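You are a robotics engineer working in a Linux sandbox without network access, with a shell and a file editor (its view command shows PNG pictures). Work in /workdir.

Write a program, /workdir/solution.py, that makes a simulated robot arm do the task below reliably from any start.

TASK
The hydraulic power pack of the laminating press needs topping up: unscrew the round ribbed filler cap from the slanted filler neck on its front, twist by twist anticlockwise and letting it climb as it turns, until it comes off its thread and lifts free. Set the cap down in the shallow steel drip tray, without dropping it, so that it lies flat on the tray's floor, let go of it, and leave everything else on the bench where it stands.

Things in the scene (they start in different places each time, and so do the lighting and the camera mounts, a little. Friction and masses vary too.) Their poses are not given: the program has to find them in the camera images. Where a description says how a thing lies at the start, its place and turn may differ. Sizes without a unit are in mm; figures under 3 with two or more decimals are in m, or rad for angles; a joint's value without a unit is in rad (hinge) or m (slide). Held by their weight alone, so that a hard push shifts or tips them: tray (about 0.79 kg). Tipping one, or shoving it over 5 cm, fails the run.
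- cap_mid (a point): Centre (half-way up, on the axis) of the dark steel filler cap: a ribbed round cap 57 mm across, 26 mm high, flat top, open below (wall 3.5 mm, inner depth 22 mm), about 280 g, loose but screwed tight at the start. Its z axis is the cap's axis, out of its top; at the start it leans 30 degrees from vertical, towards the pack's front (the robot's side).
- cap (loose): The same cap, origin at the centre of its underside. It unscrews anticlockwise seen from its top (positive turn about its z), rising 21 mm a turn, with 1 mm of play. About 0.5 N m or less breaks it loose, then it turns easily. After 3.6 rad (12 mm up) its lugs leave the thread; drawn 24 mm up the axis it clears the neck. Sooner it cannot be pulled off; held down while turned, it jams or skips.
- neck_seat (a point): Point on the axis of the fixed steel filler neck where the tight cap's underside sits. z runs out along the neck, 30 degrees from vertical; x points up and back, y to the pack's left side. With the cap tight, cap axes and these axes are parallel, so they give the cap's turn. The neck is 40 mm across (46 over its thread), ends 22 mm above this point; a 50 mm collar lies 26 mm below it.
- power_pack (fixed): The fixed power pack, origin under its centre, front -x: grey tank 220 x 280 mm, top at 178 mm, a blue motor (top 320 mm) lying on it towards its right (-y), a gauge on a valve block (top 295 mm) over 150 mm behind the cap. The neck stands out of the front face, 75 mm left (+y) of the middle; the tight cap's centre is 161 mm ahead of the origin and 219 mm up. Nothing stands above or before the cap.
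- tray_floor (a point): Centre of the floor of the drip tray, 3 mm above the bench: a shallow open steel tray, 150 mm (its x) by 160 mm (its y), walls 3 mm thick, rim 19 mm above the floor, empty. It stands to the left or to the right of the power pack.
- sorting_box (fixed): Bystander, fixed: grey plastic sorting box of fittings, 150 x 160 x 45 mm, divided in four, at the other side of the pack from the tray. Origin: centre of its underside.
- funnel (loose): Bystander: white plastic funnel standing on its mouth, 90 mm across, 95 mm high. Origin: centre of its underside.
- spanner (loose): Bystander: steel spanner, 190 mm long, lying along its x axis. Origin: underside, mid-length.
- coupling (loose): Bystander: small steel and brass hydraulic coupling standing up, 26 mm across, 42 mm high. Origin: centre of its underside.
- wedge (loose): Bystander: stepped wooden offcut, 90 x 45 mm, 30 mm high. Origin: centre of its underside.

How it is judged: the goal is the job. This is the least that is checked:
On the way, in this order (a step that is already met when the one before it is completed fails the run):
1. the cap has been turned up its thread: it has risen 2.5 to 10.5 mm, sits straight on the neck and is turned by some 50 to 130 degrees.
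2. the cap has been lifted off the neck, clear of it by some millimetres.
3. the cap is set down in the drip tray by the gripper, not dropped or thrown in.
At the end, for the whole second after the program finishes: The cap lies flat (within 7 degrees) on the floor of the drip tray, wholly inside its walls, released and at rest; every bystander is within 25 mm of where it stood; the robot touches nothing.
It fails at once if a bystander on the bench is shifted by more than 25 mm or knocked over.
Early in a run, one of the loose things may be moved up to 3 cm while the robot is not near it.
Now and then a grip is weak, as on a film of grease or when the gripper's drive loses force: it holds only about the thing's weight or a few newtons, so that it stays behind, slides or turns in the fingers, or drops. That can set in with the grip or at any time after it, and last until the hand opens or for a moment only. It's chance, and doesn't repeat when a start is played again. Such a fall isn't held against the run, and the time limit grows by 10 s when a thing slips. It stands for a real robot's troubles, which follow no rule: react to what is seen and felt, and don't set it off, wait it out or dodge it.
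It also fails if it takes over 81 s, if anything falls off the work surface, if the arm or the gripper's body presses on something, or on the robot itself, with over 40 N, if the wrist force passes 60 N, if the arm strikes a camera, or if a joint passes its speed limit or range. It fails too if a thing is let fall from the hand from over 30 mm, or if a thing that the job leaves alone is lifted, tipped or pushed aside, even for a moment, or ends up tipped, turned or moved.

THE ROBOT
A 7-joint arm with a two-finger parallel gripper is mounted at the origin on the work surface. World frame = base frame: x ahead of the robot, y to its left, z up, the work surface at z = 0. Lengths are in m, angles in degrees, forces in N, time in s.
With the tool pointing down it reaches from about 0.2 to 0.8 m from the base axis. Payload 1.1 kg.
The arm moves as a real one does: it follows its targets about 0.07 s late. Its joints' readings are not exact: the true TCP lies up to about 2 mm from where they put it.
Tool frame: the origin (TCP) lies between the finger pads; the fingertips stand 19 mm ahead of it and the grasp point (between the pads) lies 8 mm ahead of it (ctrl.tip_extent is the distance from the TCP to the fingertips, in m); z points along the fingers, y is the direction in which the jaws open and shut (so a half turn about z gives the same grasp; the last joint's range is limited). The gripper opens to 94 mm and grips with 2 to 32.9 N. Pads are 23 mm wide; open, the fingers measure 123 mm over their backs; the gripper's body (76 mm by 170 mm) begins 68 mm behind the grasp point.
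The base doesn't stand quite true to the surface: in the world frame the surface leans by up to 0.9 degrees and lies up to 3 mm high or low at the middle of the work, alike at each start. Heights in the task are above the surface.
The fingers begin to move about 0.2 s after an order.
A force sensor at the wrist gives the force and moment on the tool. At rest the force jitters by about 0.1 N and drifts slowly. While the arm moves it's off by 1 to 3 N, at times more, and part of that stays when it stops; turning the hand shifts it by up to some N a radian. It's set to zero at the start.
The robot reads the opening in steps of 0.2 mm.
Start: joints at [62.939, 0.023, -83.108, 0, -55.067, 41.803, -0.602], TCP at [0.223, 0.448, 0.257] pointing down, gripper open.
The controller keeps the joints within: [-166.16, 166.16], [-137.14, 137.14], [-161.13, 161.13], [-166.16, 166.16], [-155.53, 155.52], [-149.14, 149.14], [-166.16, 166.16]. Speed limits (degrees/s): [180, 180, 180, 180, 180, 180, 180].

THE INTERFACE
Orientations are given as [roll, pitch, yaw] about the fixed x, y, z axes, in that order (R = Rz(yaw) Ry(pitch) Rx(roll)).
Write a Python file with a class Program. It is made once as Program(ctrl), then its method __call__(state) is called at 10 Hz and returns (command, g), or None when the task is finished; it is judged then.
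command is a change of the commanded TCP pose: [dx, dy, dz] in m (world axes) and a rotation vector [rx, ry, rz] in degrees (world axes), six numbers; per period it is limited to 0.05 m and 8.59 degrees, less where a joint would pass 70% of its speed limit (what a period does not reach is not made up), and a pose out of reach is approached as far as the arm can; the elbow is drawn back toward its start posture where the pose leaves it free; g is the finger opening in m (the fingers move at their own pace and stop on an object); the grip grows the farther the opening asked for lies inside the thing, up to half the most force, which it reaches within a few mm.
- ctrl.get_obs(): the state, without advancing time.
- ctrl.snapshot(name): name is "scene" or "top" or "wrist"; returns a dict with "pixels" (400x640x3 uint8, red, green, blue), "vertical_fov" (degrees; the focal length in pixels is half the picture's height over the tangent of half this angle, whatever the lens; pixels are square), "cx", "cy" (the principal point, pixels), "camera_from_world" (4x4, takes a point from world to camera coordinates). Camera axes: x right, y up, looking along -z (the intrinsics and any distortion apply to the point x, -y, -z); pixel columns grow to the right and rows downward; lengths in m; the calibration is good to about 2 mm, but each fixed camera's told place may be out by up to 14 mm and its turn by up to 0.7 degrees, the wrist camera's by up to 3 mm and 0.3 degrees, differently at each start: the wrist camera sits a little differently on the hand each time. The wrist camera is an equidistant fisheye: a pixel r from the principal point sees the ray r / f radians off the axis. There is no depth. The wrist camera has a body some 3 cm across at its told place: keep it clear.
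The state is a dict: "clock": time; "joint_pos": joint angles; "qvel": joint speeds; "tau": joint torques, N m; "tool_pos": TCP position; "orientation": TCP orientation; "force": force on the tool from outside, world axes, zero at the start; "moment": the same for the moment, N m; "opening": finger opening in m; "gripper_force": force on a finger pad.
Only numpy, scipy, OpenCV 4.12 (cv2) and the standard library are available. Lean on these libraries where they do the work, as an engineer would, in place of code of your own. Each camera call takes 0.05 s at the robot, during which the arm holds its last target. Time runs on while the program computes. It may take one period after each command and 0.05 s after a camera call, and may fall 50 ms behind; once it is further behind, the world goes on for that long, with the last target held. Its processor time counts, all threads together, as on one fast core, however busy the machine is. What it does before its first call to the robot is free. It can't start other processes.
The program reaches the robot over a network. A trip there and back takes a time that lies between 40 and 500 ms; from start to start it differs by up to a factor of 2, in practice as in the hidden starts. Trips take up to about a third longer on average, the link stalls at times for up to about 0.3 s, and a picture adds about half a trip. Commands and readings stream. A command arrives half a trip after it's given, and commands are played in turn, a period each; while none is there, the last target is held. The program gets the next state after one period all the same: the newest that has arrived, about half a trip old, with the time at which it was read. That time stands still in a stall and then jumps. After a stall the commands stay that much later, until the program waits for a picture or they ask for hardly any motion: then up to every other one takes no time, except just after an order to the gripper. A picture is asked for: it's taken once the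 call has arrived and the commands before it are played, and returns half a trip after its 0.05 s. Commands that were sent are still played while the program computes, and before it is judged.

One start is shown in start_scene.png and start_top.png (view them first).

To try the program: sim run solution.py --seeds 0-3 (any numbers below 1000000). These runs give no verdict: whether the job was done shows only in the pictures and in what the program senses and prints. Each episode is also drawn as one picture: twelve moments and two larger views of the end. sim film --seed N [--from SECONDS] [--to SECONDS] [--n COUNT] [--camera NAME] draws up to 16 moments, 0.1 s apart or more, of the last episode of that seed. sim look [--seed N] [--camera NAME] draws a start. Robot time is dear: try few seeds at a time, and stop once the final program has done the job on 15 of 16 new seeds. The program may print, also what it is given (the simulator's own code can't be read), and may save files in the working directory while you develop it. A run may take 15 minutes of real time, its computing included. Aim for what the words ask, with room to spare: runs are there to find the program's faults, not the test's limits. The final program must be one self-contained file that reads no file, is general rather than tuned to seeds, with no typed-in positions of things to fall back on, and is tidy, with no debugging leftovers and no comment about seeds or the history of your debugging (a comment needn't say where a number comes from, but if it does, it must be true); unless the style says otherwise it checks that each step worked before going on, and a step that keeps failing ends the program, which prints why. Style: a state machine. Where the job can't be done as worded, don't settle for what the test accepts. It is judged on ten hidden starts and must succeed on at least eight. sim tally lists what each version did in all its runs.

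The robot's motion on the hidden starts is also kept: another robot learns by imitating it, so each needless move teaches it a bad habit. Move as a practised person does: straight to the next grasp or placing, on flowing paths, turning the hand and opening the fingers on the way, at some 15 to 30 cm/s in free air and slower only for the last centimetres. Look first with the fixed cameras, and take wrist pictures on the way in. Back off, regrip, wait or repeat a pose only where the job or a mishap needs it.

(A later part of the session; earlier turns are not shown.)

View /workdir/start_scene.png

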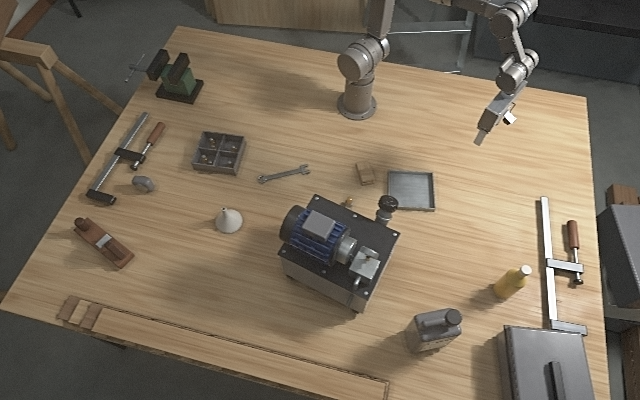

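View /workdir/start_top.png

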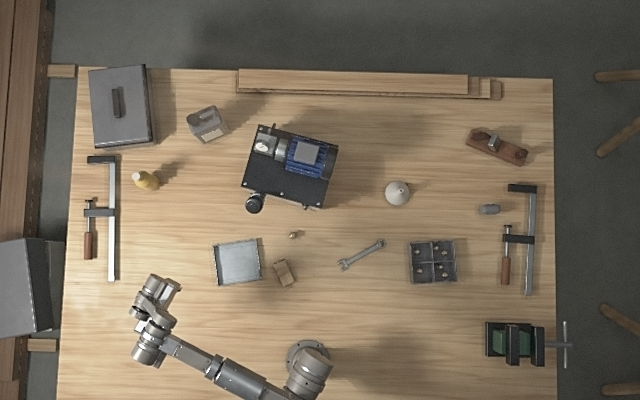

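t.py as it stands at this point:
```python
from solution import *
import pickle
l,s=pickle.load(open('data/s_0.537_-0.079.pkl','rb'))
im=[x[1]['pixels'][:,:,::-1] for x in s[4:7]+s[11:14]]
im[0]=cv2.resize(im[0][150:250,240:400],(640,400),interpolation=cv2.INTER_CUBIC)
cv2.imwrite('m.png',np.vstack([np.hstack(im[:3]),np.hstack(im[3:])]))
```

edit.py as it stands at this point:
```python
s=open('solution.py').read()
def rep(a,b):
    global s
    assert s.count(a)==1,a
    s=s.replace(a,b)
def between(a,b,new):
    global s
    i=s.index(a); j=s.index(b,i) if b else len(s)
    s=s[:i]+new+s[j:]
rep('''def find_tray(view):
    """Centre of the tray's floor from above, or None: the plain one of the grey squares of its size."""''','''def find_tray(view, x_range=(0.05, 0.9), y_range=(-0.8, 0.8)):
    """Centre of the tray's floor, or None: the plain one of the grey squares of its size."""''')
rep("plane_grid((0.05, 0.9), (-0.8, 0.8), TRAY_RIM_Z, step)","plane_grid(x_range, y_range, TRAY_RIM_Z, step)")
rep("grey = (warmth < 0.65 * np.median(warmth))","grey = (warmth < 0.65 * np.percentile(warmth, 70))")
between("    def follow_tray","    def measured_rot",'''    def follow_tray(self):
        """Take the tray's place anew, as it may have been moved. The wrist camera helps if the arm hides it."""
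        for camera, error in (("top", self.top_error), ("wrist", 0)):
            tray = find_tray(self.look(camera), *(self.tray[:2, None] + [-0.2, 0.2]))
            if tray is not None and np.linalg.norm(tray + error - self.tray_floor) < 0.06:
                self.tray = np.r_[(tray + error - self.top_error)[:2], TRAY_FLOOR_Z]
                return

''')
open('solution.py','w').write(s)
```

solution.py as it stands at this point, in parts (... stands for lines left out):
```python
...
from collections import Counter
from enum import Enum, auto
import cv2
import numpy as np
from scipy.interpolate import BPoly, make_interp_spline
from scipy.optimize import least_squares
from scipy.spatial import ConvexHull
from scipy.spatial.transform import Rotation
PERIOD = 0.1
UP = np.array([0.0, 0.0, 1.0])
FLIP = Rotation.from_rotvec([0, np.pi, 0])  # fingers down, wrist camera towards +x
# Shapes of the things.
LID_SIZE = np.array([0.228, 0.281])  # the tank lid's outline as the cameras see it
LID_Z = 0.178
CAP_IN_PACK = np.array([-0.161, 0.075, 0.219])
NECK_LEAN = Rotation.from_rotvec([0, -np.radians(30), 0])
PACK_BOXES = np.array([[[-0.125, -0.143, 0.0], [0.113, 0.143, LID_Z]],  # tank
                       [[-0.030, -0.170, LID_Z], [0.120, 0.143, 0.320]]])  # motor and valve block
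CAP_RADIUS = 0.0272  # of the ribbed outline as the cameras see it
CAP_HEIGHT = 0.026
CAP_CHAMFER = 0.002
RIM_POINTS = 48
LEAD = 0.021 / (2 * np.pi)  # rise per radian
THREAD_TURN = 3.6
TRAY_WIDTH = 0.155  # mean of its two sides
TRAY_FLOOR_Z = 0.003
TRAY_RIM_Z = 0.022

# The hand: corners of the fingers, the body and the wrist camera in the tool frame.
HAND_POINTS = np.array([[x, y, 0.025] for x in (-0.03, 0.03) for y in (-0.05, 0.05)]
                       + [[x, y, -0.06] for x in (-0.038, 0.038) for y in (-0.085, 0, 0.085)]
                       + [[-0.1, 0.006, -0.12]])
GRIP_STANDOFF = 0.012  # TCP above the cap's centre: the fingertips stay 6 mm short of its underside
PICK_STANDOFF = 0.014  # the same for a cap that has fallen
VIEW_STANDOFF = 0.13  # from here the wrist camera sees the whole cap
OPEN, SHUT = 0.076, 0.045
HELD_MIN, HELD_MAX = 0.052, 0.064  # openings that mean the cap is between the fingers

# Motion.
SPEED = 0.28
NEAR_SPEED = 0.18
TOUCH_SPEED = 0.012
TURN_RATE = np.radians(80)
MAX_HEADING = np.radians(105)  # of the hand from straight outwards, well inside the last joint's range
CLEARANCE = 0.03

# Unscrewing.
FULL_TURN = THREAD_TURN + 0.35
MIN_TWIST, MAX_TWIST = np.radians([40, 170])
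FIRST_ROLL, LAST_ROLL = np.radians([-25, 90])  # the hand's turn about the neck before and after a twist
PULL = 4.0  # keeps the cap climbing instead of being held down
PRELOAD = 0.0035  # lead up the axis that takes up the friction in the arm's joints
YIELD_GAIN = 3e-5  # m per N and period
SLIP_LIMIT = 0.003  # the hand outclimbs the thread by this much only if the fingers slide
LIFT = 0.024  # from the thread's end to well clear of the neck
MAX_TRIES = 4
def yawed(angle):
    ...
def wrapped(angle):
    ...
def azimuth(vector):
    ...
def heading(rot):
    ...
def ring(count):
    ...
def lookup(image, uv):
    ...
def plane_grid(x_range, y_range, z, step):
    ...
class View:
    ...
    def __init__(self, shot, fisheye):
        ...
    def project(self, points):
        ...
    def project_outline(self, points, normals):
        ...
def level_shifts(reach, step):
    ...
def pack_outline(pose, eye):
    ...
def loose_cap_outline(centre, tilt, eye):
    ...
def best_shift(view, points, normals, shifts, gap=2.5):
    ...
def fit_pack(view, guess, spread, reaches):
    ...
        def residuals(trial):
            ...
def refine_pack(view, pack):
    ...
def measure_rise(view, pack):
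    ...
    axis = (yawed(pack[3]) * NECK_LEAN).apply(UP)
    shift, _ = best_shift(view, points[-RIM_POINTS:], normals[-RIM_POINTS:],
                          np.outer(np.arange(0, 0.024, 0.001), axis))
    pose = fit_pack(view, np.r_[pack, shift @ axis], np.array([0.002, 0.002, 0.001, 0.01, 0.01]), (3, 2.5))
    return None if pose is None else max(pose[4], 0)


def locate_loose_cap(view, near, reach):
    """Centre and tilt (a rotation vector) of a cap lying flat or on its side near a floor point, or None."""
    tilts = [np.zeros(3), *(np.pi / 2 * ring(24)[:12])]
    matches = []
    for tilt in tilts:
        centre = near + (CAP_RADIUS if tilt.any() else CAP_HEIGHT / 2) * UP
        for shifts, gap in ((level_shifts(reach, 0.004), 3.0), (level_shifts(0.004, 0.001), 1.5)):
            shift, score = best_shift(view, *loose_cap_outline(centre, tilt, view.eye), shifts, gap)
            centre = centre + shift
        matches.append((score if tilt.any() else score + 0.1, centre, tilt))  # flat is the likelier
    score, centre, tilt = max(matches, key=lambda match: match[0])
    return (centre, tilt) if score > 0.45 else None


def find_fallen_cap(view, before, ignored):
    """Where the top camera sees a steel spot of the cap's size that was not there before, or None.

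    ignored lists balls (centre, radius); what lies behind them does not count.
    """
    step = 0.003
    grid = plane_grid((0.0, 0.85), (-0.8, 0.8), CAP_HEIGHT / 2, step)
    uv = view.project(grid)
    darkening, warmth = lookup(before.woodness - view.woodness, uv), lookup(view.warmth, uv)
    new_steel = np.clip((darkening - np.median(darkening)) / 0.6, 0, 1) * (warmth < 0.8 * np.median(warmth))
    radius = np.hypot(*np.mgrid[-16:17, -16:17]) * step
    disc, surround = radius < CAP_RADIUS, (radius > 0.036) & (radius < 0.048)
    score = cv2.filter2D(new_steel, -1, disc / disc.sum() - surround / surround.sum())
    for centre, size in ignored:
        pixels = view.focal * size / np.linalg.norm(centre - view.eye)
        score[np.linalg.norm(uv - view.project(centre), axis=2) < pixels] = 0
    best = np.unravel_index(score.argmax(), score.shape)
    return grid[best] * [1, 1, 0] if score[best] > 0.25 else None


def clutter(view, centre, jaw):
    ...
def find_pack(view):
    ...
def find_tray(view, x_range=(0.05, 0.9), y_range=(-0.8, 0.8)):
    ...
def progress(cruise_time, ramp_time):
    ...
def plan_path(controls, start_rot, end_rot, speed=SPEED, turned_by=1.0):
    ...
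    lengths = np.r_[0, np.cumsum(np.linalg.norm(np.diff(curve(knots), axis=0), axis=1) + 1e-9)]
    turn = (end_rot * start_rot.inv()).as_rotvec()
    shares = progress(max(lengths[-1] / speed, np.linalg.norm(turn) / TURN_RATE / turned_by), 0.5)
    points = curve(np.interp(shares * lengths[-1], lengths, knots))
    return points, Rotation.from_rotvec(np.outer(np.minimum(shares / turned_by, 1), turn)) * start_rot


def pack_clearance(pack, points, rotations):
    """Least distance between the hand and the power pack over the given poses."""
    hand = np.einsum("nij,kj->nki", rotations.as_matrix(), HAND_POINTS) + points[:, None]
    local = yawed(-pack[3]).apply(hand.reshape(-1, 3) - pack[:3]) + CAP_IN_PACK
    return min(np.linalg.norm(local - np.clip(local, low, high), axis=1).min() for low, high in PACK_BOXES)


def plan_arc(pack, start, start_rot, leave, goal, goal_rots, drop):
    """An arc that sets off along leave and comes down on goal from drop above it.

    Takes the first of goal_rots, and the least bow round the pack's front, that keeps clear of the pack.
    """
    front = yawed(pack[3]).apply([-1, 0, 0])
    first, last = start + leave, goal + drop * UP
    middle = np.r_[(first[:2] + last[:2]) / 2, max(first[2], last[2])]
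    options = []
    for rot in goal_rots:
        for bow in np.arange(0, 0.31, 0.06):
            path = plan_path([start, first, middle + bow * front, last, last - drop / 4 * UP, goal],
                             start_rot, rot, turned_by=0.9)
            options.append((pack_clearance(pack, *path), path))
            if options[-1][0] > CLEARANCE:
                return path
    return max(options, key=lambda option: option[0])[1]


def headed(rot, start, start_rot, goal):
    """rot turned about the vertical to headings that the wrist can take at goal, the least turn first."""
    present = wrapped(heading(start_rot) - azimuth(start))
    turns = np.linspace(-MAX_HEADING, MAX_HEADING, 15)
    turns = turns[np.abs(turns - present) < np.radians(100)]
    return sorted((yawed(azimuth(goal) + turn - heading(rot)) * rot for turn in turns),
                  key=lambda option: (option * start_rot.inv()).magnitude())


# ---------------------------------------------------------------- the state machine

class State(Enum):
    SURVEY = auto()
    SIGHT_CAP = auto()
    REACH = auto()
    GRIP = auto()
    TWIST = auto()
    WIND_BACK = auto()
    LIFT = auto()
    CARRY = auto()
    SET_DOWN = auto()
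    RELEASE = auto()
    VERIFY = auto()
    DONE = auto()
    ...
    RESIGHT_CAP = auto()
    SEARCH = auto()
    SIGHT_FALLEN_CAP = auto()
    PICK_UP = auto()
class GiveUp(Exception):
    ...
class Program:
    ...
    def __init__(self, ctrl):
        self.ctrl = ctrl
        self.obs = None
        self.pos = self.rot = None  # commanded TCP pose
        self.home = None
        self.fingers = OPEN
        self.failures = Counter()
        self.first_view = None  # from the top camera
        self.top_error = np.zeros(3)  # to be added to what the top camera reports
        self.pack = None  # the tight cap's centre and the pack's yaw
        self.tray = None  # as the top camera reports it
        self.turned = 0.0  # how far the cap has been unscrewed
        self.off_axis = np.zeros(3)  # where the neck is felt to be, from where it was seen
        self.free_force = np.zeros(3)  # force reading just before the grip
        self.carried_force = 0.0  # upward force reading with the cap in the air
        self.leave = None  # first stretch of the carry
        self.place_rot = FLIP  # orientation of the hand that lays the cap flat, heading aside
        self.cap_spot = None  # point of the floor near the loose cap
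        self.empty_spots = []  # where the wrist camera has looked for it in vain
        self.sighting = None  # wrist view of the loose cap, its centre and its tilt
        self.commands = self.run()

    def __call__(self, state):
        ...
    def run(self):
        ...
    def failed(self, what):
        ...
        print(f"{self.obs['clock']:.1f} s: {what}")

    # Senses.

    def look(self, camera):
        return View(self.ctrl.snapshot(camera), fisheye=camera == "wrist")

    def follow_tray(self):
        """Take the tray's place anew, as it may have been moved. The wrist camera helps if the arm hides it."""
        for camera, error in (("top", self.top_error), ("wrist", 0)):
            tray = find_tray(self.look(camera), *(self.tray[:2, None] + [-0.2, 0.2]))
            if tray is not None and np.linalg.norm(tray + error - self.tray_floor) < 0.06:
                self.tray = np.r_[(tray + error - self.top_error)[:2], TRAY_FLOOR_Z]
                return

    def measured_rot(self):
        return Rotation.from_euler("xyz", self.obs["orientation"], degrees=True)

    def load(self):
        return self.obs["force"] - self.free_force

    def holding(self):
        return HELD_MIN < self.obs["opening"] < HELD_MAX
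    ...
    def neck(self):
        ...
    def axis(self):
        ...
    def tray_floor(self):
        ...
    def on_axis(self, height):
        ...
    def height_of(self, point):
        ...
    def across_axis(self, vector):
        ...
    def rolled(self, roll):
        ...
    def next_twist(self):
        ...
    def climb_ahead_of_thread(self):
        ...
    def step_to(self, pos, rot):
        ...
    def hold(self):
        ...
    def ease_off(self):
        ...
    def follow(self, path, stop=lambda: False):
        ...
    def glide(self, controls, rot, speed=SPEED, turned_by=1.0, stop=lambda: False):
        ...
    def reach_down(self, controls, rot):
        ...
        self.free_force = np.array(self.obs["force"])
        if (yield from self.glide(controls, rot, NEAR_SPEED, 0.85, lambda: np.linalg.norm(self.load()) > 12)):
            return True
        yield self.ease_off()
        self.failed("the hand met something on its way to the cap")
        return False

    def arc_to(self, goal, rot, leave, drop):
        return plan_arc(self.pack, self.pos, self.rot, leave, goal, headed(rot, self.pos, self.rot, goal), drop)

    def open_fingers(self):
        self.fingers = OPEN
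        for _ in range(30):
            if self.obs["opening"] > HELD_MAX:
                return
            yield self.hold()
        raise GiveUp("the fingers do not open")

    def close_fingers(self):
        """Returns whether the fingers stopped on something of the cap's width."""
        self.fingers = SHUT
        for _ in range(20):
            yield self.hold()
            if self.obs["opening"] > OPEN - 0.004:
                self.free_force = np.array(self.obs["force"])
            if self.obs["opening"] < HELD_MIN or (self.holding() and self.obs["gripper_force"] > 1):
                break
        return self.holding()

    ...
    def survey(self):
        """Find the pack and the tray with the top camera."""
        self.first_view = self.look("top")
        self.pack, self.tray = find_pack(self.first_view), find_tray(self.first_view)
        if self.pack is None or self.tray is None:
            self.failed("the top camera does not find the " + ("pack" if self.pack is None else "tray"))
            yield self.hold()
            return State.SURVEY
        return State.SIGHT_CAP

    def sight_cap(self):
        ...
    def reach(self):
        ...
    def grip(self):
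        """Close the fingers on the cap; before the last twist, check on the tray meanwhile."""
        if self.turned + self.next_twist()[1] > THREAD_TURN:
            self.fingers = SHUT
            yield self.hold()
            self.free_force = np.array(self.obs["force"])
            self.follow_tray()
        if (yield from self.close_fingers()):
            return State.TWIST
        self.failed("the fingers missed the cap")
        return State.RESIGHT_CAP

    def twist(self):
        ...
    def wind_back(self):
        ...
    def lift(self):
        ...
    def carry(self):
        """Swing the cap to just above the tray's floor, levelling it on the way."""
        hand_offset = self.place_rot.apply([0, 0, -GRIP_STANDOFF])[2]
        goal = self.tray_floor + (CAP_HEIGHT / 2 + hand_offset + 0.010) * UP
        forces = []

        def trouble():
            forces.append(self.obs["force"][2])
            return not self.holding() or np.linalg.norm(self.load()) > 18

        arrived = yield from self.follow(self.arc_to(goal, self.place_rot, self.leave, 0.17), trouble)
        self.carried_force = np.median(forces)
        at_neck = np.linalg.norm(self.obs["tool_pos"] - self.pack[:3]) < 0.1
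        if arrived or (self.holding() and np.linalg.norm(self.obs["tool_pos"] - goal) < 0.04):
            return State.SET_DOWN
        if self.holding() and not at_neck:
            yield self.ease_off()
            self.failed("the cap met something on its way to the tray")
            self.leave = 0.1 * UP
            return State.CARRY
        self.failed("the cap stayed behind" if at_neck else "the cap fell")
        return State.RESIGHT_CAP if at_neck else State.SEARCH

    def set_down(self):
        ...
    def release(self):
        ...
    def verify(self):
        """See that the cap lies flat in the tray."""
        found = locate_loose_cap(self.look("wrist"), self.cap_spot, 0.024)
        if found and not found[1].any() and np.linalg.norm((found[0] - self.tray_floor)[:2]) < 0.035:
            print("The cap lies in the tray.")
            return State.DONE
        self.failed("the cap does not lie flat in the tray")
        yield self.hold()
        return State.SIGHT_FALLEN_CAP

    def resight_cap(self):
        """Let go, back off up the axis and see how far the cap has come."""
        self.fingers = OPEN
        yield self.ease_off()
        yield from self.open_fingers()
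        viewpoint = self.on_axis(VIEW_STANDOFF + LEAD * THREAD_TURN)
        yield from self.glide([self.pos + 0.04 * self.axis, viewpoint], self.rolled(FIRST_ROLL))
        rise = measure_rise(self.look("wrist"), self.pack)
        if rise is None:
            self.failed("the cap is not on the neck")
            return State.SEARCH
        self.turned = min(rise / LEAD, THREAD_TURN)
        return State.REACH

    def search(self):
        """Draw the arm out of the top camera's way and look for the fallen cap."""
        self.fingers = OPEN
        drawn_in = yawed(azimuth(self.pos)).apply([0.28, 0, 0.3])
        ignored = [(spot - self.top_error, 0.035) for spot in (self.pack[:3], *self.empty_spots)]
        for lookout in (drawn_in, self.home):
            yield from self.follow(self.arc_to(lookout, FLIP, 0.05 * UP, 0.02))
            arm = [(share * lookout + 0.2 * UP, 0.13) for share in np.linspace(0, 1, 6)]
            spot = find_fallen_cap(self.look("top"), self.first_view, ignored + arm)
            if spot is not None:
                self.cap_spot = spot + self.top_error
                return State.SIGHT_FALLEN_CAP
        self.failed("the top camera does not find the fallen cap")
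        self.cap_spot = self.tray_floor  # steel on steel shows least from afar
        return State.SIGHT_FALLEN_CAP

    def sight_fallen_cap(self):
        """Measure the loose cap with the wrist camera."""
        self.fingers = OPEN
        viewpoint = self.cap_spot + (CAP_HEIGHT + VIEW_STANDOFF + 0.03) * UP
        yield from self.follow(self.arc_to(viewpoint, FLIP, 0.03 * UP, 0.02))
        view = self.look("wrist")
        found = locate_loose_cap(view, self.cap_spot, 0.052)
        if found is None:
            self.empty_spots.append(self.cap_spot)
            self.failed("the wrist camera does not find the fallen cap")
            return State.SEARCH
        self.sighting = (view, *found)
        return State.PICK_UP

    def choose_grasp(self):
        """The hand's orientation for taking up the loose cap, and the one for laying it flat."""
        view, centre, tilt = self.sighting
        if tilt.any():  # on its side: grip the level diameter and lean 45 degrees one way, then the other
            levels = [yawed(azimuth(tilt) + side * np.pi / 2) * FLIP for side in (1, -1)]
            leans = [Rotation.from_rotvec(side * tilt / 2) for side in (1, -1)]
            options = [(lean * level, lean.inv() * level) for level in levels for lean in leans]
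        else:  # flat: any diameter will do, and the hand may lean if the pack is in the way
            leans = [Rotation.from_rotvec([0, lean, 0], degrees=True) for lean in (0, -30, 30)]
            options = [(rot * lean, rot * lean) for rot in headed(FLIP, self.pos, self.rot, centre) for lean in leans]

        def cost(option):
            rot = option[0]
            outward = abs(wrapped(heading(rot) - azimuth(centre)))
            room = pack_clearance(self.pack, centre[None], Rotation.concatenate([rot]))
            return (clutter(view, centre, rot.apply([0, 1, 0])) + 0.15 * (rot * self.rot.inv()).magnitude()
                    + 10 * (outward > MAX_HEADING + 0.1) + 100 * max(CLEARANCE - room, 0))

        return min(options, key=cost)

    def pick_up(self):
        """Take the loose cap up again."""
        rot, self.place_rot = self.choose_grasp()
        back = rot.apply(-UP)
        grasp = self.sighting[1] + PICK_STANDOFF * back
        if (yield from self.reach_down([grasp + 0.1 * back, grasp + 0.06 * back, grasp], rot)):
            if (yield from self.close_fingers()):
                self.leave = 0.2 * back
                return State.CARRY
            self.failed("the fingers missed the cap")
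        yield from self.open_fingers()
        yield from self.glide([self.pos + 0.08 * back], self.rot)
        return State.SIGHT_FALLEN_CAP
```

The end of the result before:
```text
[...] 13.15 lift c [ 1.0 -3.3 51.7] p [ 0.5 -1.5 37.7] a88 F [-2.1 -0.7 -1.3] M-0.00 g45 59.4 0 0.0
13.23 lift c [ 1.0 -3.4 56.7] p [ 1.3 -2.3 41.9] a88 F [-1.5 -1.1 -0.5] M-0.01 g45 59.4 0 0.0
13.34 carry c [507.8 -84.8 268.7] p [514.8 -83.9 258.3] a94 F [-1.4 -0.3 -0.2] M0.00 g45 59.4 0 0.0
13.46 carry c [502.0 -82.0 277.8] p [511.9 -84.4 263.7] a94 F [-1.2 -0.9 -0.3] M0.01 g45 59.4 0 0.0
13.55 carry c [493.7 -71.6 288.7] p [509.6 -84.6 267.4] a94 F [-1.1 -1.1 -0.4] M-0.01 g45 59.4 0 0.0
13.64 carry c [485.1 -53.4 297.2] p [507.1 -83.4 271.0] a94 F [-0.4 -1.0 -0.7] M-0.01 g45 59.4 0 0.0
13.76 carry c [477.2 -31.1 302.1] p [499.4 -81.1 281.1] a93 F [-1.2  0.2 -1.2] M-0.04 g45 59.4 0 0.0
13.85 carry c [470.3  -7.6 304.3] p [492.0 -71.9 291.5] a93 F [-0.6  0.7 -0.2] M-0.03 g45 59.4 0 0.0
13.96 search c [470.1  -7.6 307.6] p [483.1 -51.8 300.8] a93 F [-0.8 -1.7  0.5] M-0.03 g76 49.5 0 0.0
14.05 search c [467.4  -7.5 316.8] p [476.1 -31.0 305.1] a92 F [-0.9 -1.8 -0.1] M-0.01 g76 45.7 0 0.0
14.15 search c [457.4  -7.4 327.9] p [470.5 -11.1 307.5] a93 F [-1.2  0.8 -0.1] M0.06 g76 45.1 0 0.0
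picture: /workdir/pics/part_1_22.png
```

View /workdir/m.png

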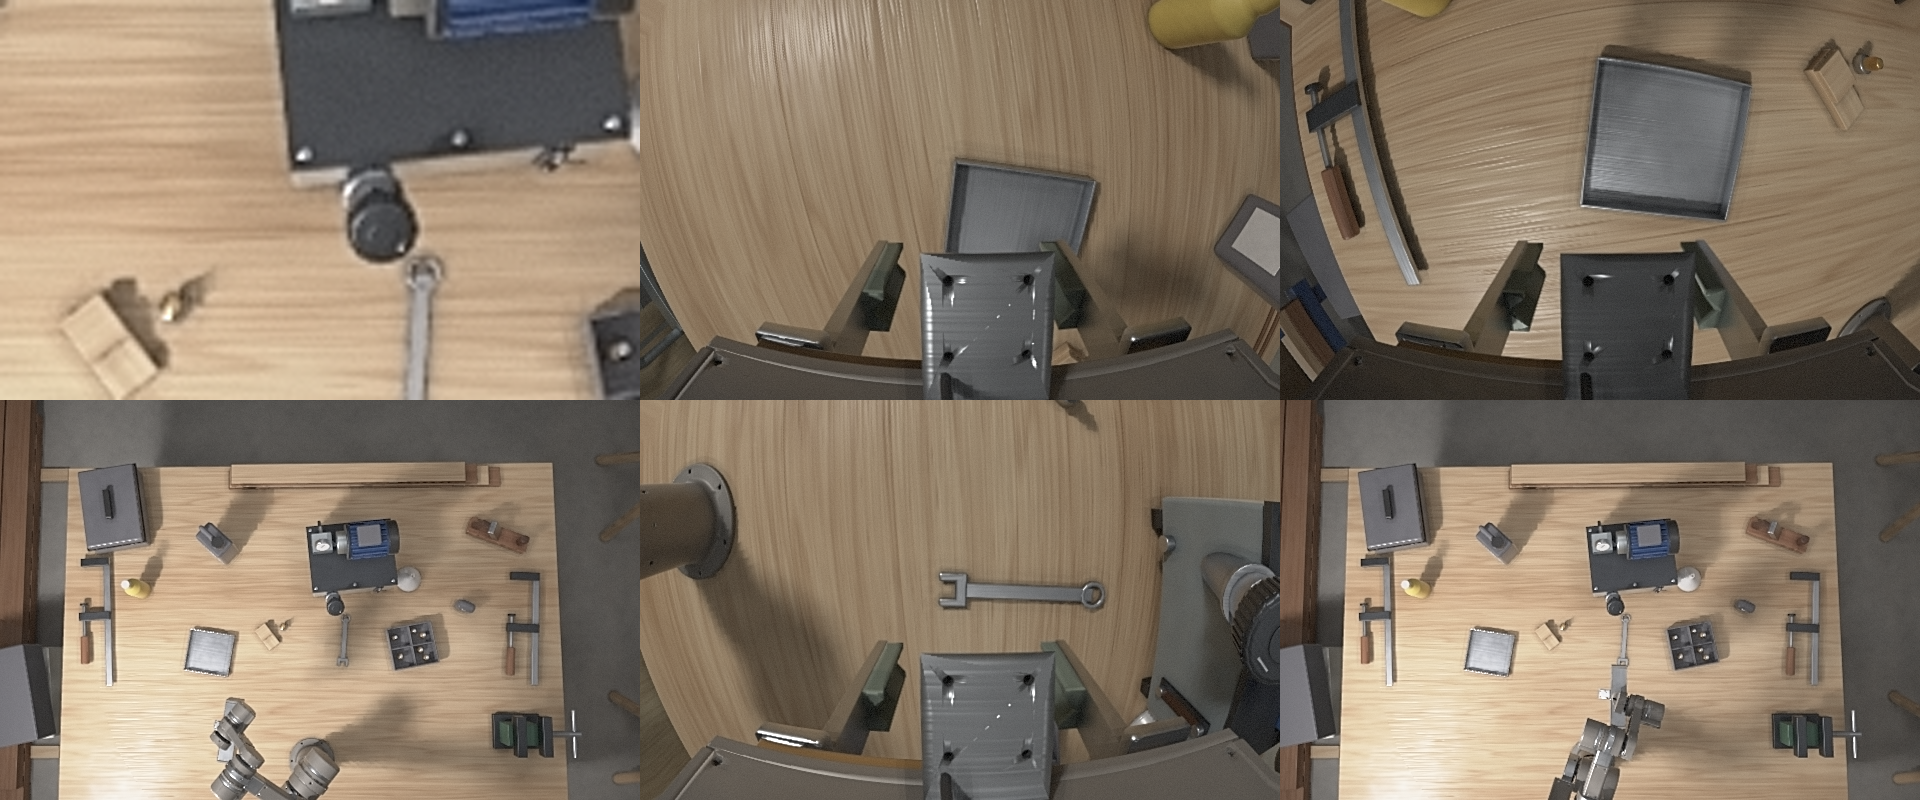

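```bash
cd /workdir; cat > t.py <<'E'
from solution import *
import pickle,glob
np.set_printoptions(precision=2,suppress=True,linewidth=200)
for f in sorted(glob.glob('data/s_*')):
    l,s=pickle.load(open(f,'rb'))
    for x in s[3:]:
        if x[0]!='wrist':continue
        e=[e for e in l if e['st']['clock']<x[2]-.1][-1]
        if e['name'] not in('release','end','sight_fallen_cap','pick_up','verify','search') or e['pos'][2]>.2: continue
        v=View(x[1],True); near=e['pos']*[1,1,0]+[0,0,.002]; m=[]
        for tilt in [np.zeros(3), *(np.pi / 2 * ring(24)[:12])]:
            c=near+(CAP_RADIUS if tilt.any() else .013)*UP
            for sh,g in ((level_shifts(.052, 0.004), 3.0), (level_shifts(0.004, 0.001), 1.5)):
                d,q=best_shift(v,*loose_cap_outline(c,tilt,v.eye),sh,g); c=c+d
            m.append((q+(0 if tilt.any() else .1),c,tilt))
        q,c,t=max(m,key=lambda a:a[0]); p,n=loose_cap_outline(c,t,v.eye)
        out=lookup(v.woodness,v.project(p+.006*n)[None])[0]; ins=lookup(v.woodness,v.project(c+(p-c)*np.array([.2,.4,.6,.8])[:,None,None]))
        con=out-np.median(ins)
        print(f,round(x[2]),'side' if t.any() else 'flat','%.2f'%q,np.percentile(con,[10,25,50]),'dark %.2f'%(np.median(v.woodness[:230])-np.median(ins)))
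E
python3 t.py
```

```text
data/s_0.432_-0.024.pkl 27 flat 0.98 [0.24 0.27 0.42] dark 0.81
data/s_0.477_0.090.pkl 18 flat 0.98 [0.3  0.34 0.58] dark 1.24
data/s_0.486_-0.025.pkl 19 flat 0.99 [0.34 0.4  0.55] dark 1.29
data/s_0.493_-0.021.pkl 31 flat 0.92 [0.28 0.34 0.55] dark 1.16
data/s_0.493_0.245.pkl 18 flat 0.16 [-0.52 -0.45 -0.  ] dark 0.01
data/s_0.514_-0.012.pkl 19 flat 0.85 [0.26 0.49 0.57] dark 1.47
data/s_0.514_0.040.pkl 18 flat 0.89 [0.33 0.38 0.47] dark 1.03
data/s_0.527_-0.002.pkl 19 flat 1.04 [0.33 0.38 0.57] dark 1.22
data/s_0.537_-0.079.pkl 18 side 0.51 [0.16 0.23 0.38] dark 0.87
data/s_0.537_-0.079.pkl 24 side 0.51 [-0.55 -0.12  0.23] dark 0.32
data/s_0.537_-0.079.pkl 28 side 0.48 [0.15 0.42 0.48] dark 1.05
data/s_0.537_-0.079.pkl 34 side 0.49 [-0.55 -0.1   0.25] dark 0.35
data/s_0.537_-0.079.pkl 38 side 0.48 [0.   0.25 0.31] dark 0.88
data/s_0.537_-0.079.pkl 44 side 0.50 [-0.46 -0.11  0.22] dark 0.37
data/s_0.537_-0.079.pkl 52 side 0.38 [0.06 0.37 0.42] dark 0.42
data/s_0.537_-0.079.pkl 56 side 0.43 [0.17 0.26 0.71] dark 0.92
data/s_0.537_-0.079.pkl 60 flat 0.61 [-0.12  0.07  0.9 ] dark 1.52
data/s_0.537_-0.079.pkl 63 side 0.62 [-0.3   0.04  0.53] dark 1.40
data/s_0.544_-0.019.pkl 18 flat 1.04 [0.29 0.41 0.51] dark 1.01
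data/s_0.544_0.043.pkl 26 flat 0.63 [-0.01  0.21  0.63] dark 1.40
data/s_0.544_0.043.pkl 27 flat 0.68 [0.   0.17 0.63] dark 1.35
data/s_0.544_0.043.pkl 33 flat 0.60 [0.01 0.4  0.62] dark 1.46
data/s_0.544_0.043.pkl 34 flat 0.78 [0.19 0.32 0.6 ] dark 1.46
data/s_0.544_0.043.pkl 40 flat 0.78 [0.19 0.35 0.6 ] dark 1.46
data/s_0.557_-0.119.pkl 19 flat 0.86 [0.53 0.63 0.93] dark 1.06
data/s_0.557_-0.119.pkl 27 flat 0.65 [0.27 0.41 0.61] dark 1.35
data/s_0.564_0.127.pkl 18 flat 0.78 [0.09 0.35 0.41] dark 1.36
data/s_0.572_0.055.pkl 17 flat 0.79 [0.3  0.42 0.48] dark 1.30
data/s_0.572_0.060.pkl 17 flat 0.85 [0.3  0.47 0.53] dark 1.24
data/s_0.573_0.220.pkl 17 flat 0.88 [0.29 0.5  0.58] dark 1.28
data/s_0.577_0.212.pkl 18 flat 0.90 [0.51 0.56 0.64] dark 1.42
data/s_0.584_0.223.pkl 18 flat 0.91 [0.6  0.66 0.95] dark 1.12
data/s_0.584_0.223.pkl 25 flat 0.78 [0.25 0.44 0.69] dark 1.20
```

```bash
cd /workdir; cp ed.py edit.py; cat >> edit.py <<'E'
rep('''def locate_loose_cap(view, near, reach):''','''def locate_loose_cap(view, near, reach, least_score):''')
rep("matches.append((score if tilt.any() else score + 0.1, centre, tilt))  # flat is the likelier","matches.append((score - 0.13 * tilt.any(), centre, tilt))  # corners of things mimic a cap on its side")
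rep("if score > 0.45 else","if score > least_score else")
rep("self.cap_spot, 0.024)","self.cap_spot, 0.024, 0.3)")
rep("self.cap_spot, 0.052)","self.cap_spot, 0.052, 0.43)")
rep("def find_fallen_cap(view, before, ignored):","def find_fallen_cap(view, earlier_views, ignored):")
rep("that was not there before, or None.","that no earlier view shows, or None.")
rep('''    darkening, warmth = lookup(before.woodness - view.woodness, uv), lookup(view.warmth, uv)
''','''    darkening = lookup(np.min([earlier.woodness for earlier in earlier_views], axis=0) - view.woodness, uv)
    warmth = lookup(view.warmth, uv)
''')
rep("        self.first_view = None  # from the top camera","        self.top_views = []  # taken while the cap was on the neck")
rep('''        self.first_view = self.look("top")
        self.pack, self.tray = find_pack(self.first_view), find_tray(self.first_view)
''','''        view = self.look("top")
        self.top_views = [view]
        self.pack, self.tray = find_pack(view), find_tray(view)
''')
rep("self.first_view, ignored","self.top_views, ignored")
between("    def follow_tray","    def measured_rot",'''    def follow_tray(self):
        """Take the tray's place anew, as it may have been moved. The wrist camera helps if the arm hides it."""
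        window = self.tray_floor[:2, None] + [-0.2, 0.2]
        self.top_views[1:] = [self.look("top")]
        tray = find_tray(self.top_views[1], *window)
        if tray is None and (tray := find_tray(self.look("wrist"), *window)) is not None:
            tray[:2] -= self.top_error[:2]
        if tray is not None and np.linalg.norm(tray - self.tray) < 0.06:
            self.tray = tray

''')
between('        """Close the fingers on the cap; before','        if (yield from self.close_fingers()):\n            return State.TWIST','        """Close the fingers on the cap."""\n')
rep('''        self.turned = min(rise / LEAD, THREAD_TURN)
''','''        self.turned = min(rise / LEAD, THREAD_TURN)
        if len(self.top_views) < 2:
            self.follow_tray()
''')
rep('if self.obs["opening"] > OPEN - 0.004:','if self.obs["opening"] > HELD_MAX and self.obs["gripper_force"] < 0.1:')
rep('''        at_neck = np.linalg.norm(self.obs["tool_pos"] - self.pack[:3]) < 0.1
''','''        at_neck = not self.failures["the cap fell"] and np.linalg.norm(self.obs["tool_pos"] - self.pack[:3]) < 0.15
''')
rep("CAP_RADIUS = ","NECK_BOX = np.array([[-0.200, 0.040, 0.100], [-0.110, 0.110, 0.250]])\nCAP_RADIUS = ")
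rep("# The hand: corners of the fingers, the body and the wrist camera in the tool frame.","# The hand: corners of the fingers, the body, the wrist and its camera in the tool frame.")
rep("+ [[-0.1, 0.006, -0.12]])","+ [[x, y, z] for x in (-0.04, 0.04) for y in (-0.04, 0.04) for z in (-0.12, -0.18, -0.24)]\n                       + [[-0.1, 0.006, -0.12]])")
between("def pack_clearance","def plan_arc",'''def pack_clearance(pack, points, rotations):
    """Least distance between the hand and the power pack over the given poses.

    The neck does not count while a path that begins at it is still leaving it.
    """
    hand = np.einsum("nij,kj->nki", rotations.as_matrix(), HAND_POINTS) + points[:, None] - pack[:3]
    hand = hand @ yawed(pack[3]).as_matrix() + CAP_IN_PACK
    leaving = np.logical_and.accumulate(np.linalg.norm(points - pack[:3], axis=1) < 0.12)
    gaps = [part - np.clip(part, *box) for part, box in zip((hand, hand, hand[~leaving]), (*PACK_BOXES, NECK_BOX))]
    return min(np.linalg.norm(gap, axis=2).min(initial=np.inf) for gap in gaps)


''')
rep('''keeps clear of the pack.
    """
    front''','''keeps clear of the pack.
    Returns the clearance and the path.
    """
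    front''')
rep('''                return path
    return max(options, key=lambda option: option[0])[1]''','''                return options[-1]
    return max(options, key=lambda option: option[0])''')
between("    def arc_to","    def open_fingers",'''    def arc_to(self, goal, rots, leave, drop):
        room, path = plan_arc(self.pack, self.pos, self.rot, leave, goal, rots, drop)
        if room < MIN_CLEARANCE:
            raise GiveUp("no way there keeps clear of the pack")
        return path

    def headed(self, rot, goal):
        """rot turned about the vertical to headings that the wrist can take at goal, the least turn first."""
        present = wrapped(heading(self.rot) - azimuth(self.pos))
        turns = np.linspace(-MAX_HEADING, MAX_HEADING, 15)
        turns = turns[np.abs(turns - present) < np.radians(100)]
        return sorted((yawed(azimuth(goal) + turn - heading(rot)) * rot for turn in turns),
                      key=lambda option: (option * self.rot.inv()).magnitude())

''')
between("def headed(rot, start","# ---------------------------------------------------------------- the state","")
rep("CLEARANCE = 0.03\n","CLEARANCE, MIN_CLEARANCE = 0.03, 0.005  # from the pack: wanted and needed\n")
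rep('''        arrived = yield from self.follow(self.arc_to(goal, self.place_rot, self.leave, 0.17), trouble)
''','''        path = self.arc_to(goal, self.headed(self.place_rot, goal), self.leave, 0.17)
        arrived = yield from self.follow(path, trouble)
''')
rep("self.arc_to(lookout, FLIP, 0.05 * UP, 0.02)","self.arc_to(lookout, self.headed(FLIP, lookout), self.rot.apply(-0.05 * UP), 0.02)")
rep('''        viewpoint = self.cap_spot + (CAP_HEIGHT + VIEW_STANDOFF + 0.03) * UP
        yield from self.follow(self.arc_to(viewpoint, FLIP, 0.03 * UP, 0.02))
''','''        distance = CAP_HEIGHT + VIEW_STANDOFF + 0.03
        viewpoint = self.cap_spot + distance * UP
        rots = self.headed(FLIP, viewpoint)
        if pack_clearance(self.pack, *plan_path([self.cap_spot + 0.03 * UP, viewpoint], rots[0], rots[0])) < CLEARANCE:
            viewpoint, rots = self.cap_spot + distance * self.axis, [self.rolled(0)]  # look in from the front
        yield from self.follow(self.arc_to(viewpoint, rots, 0.03 * UP, 0.02))
''')
rep("headed(FLIP, self.pos, self.rot, centre)","self.headed(FLIP, centre)")
between("        def cost(option)","    def pick_up",'''        def room(rot):
            return pack_clearance(self.pack, centre + np.outer([PICK_STANDOFF, 0.06, 0.12], rot.apply(-UP)),
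                                  Rotation.concatenate([rot] * 3))

        def cost(option):
            rot = option[0]
            return (clutter(view, centre, rot.apply([0, 1, 0])) + 0.15 * (rot * self.rot.inv()).magnitude()
                    + 30 * max(CLEARANCE - room(rot), 0))

        options = [option for option in options if room(option[0]) > MIN_CLEARANCE
                   and abs(wrapped(heading(option[0]) - azimuth(centre))) < MAX_HEADING + 0.3]
        if not options:
            raise GiveUp("the fallen cap lies where the hand cannot get at it")
        return min(options, key=cost)

''')
open('solution.py','w').write(s)
E
python3 edit.py; cat > t.py <<'E'
from solution import *
import pickle,glob,time
np.set_printoptions(precision=3,suppress=True,linewidth=200)
for f in ('data/s_0.493_0.245.pkl','data/s_0.557_-0.119.pkl','data/s_0.584_0.223.pkl','data/s_0.537_-0.079.pkl'):
    l,s=pickle.load(open(f,'rb')); b=[View(s[k][1],False) for k in (0,2)]; p=find_pack(b[0])
    for x in [x for x in s if x[0]=='top' and x[2]>13][:2]:
        pos=[e['pos'] for e in l if e['st']['clock']<x[2]-.15][-1]
        print(f,x[2],find_fallen_cap(View(x[1],False),b,[(p[:3],.035)]+[(share * pos + 0.2 * UP, 0.13) for share in np.linspace(0, 1, 6)]))
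# carry plans for all looked-at layouts
d=pickle.load(open(sorted(glob.glob('data/p_*'))[0],'rb'))['top']
for s in range(40):
    d['pixels']=cv2.imread(f'looks/top_{s}.png')[:,:,::-1].copy(); v=View(d,False)
    P=Program(None); P.pack=find_pack(v); tr=find_tray(v); P.pos=P.on_axis(.052); P.rot=P.rolled(np.radians(88)); g=tr+.035*UP
    t=time.process_time(); room,(pts,rots)=plan_arc(P.pack,P.pos,P.rot,.08*P.axis,g,P.headed(FLIP,g),.17)
    L=np.linalg.norm(np.diff(pts,axis=0),axis=1)
    print(s,'room %.3f t %.2f len %.2f/%.2f n %d vmax %.2f turn %.0f rate %.1f'%(room,time.process_time()-t,L.sum(),np.linalg.norm(g-P.pos),len(pts),L.max()*10,np.degrees(heading(rots[-1])-heading(P.rot)),np.degrees((rots[1:]*rots[:-1].inv()).magnitude().max())))
E
python3 t.py
```

```text
data/s_0.493_0.245.pkl 16.7833 [0.411 0.481 0.   ]
data/s_0.493_0.245.pkl 19.6083 [0.411 0.481 0.   ]
data/s_0.557_-0.119.pkl 17.825 [0.369 0.154 0.   ]
data/s_0.584_0.223.pkl 16.1417 [0.486 0.382 0.   ]
data/s_0.537_-0.079.pkl 15.6083 None
data/s_0.537_-0.079.pkl 49.1167 [0.321 0.301 0.   ]
0 room 0.035 t 0.00 len 0.71/0.61 n 32 vmax 0.25 turn -16 rate 1.3
1 room 0.050 t 0.00 len 0.46/0.36 n 23 vmax 0.24 turn 3 rate 1.7
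2 room 0.053 t 0.00 len 0.52/0.41 n 25 vmax 0.24 turn -7 rate 1.6
3 room 0.045 t 0.00 len 0.63/0.52 n 29 vmax 0.25 turn -24 rate 1.7
4 room 0.050 t 0.00 len 0.48/0.37 n 24 vmax 0.24 turn 5 rate 1.7
5 room 0.044 t 0.00 len 0.71/0.61 n 32 vmax 0.25 turn -8 rate 1.2
6 room 0.054 t 0.00 len 0.56/0.45 n 27 vmax 0.24 turn -28 rate 1.9
7 room 0.052 t 0.00 len 0.61/0.50 n 28 vmax 0.25 turn 1 rate 1.4
8 room 0.056 t 0.00 len 0.63/0.53 n 29 vmax 0.25 turn -39 rate 2.1
9 room 0.053 t 0.00 len 0.53/0.42 n 26 vmax 0.24 turn -28 rate 2.0
10 room 0.051 t 0.00 len 0.54/0.43 n 26 vmax 0.24 turn -1 rate 1.5
11 room 0.051 t 0.00 len 0.61/0.50 n 28 vmax 0.25 turn -7 rate 1.4
12 room 0.043 t 0.00 len 0.42/0.32 n 22 vmax 0.23 turn 1 rate 1.8
13 room 0.046 t 0.00 len 0.45/0.34 n 23 vmax 0.23 turn -1 rate 1.7
14 room 0.046 t 0.00 len 0.68/0.58 n 31 vmax 0.25 turn 4 rate 1.2
15 room 0.047 t 0.00 len 0.46/0.35 n 23 vmax 0.24 turn 7 rate 1.8
16 room 0.052 t 0.00 len 0.58/0.47 n 27 vmax 0.25 turn -4 rate 1.4
17 room 0.046 t 0.00 len 0.46/0.35 n 23 vmax 0.24 turn -1 rate 1.7
18 room 0.049 t 0.00 len 0.48/0.38 n 24 vmax 0.24 turn -5 rate 1.7
19 room 0.050 t 0.00 len 0.53/0.43 n 26 vmax 0.24 turn -7 rate 1.5
20 room 0.035 t 0.00 len 0.62/0.52 n 29 vmax 0.25 turn -28 rate 1.8
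21 room 0.038 t 0.00 len 0.65/0.53 n 30 vmax 0.25 turn -11 rate 1.3
22 room 0.053 t 0.00 len 0.66/0.55 n 30 vmax 0.25 turn -0 rate 1.3
23 room 0.043 t 0.00 len 0.38/0.27 n 20 vmax 0.23 turn -7 rate 2.1
24 room 0.032 t 0.00 len 0.69/0.59 n 31 vmax 0.25 turn -24 rate 1.5
25 room 0.032 t 0.00 len 0.54/0.43 n 26 vmax 0.24 turn -17 rate 1.7
26 room 0.050 t 0.00 len 0.50/0.40 n 25 vmax 0.24 turn -7 rate 1.6
27 room 0.047 t 0.00 len 0.44/0.34 n 22 vmax 0.24 turn 1 rate 1.8
28 room 0.050 t 0.00 len 0.58/0.47 n 27 vmax 0.25 turn -7 rate 1.5
29 room 0.050 t 0.00 len 0.57/0.46 n 27 vmax 0.24 turn -5 rate 1.4
30 room 0.052 t 0.00 len 0.64/0.53 n 29 vmax 0.25 turn -32 rate 1.9
31 room 0.048 t 0.00 len 0.59/0.48 n 28 vmax 0.24 turn 3 rate 1.4
32 room 0.051 t 0.00 len 0.61/0.51 n 29 vmax 0.24 turn -7 rate 1.3
33 room 0.051 t 0.00 len 0.62/0.52 n 29 vmax 0.25 turn -0 rate 1.3
34 room 0.046 t 0.00 len 0.71/0.61 n 32 vmax 0.25 turn -30 rate 1.6
35 room 0.038 t 0.00 len 0.58/0.48 n 28 vmax 0.24 turn -35 rate 2.1
36 room 0.049 t 0.00 len 0.45/0.35 n 23 vmax 0.24 turn -5 rate 1.7
37 room 0.057 t 0.00 len 0.71/0.60 n 32 vmax 0.25 turn -41 rate 2.0
38 room 0.038 t 0.00 len 0.56/0.45 n 27 vmax 0.24 turn 2 rate 1.4
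39 room 0.033 t 0.00 len 0.66/0.56 n 30 vmax 0.25 turn -11 rate 1.3
```

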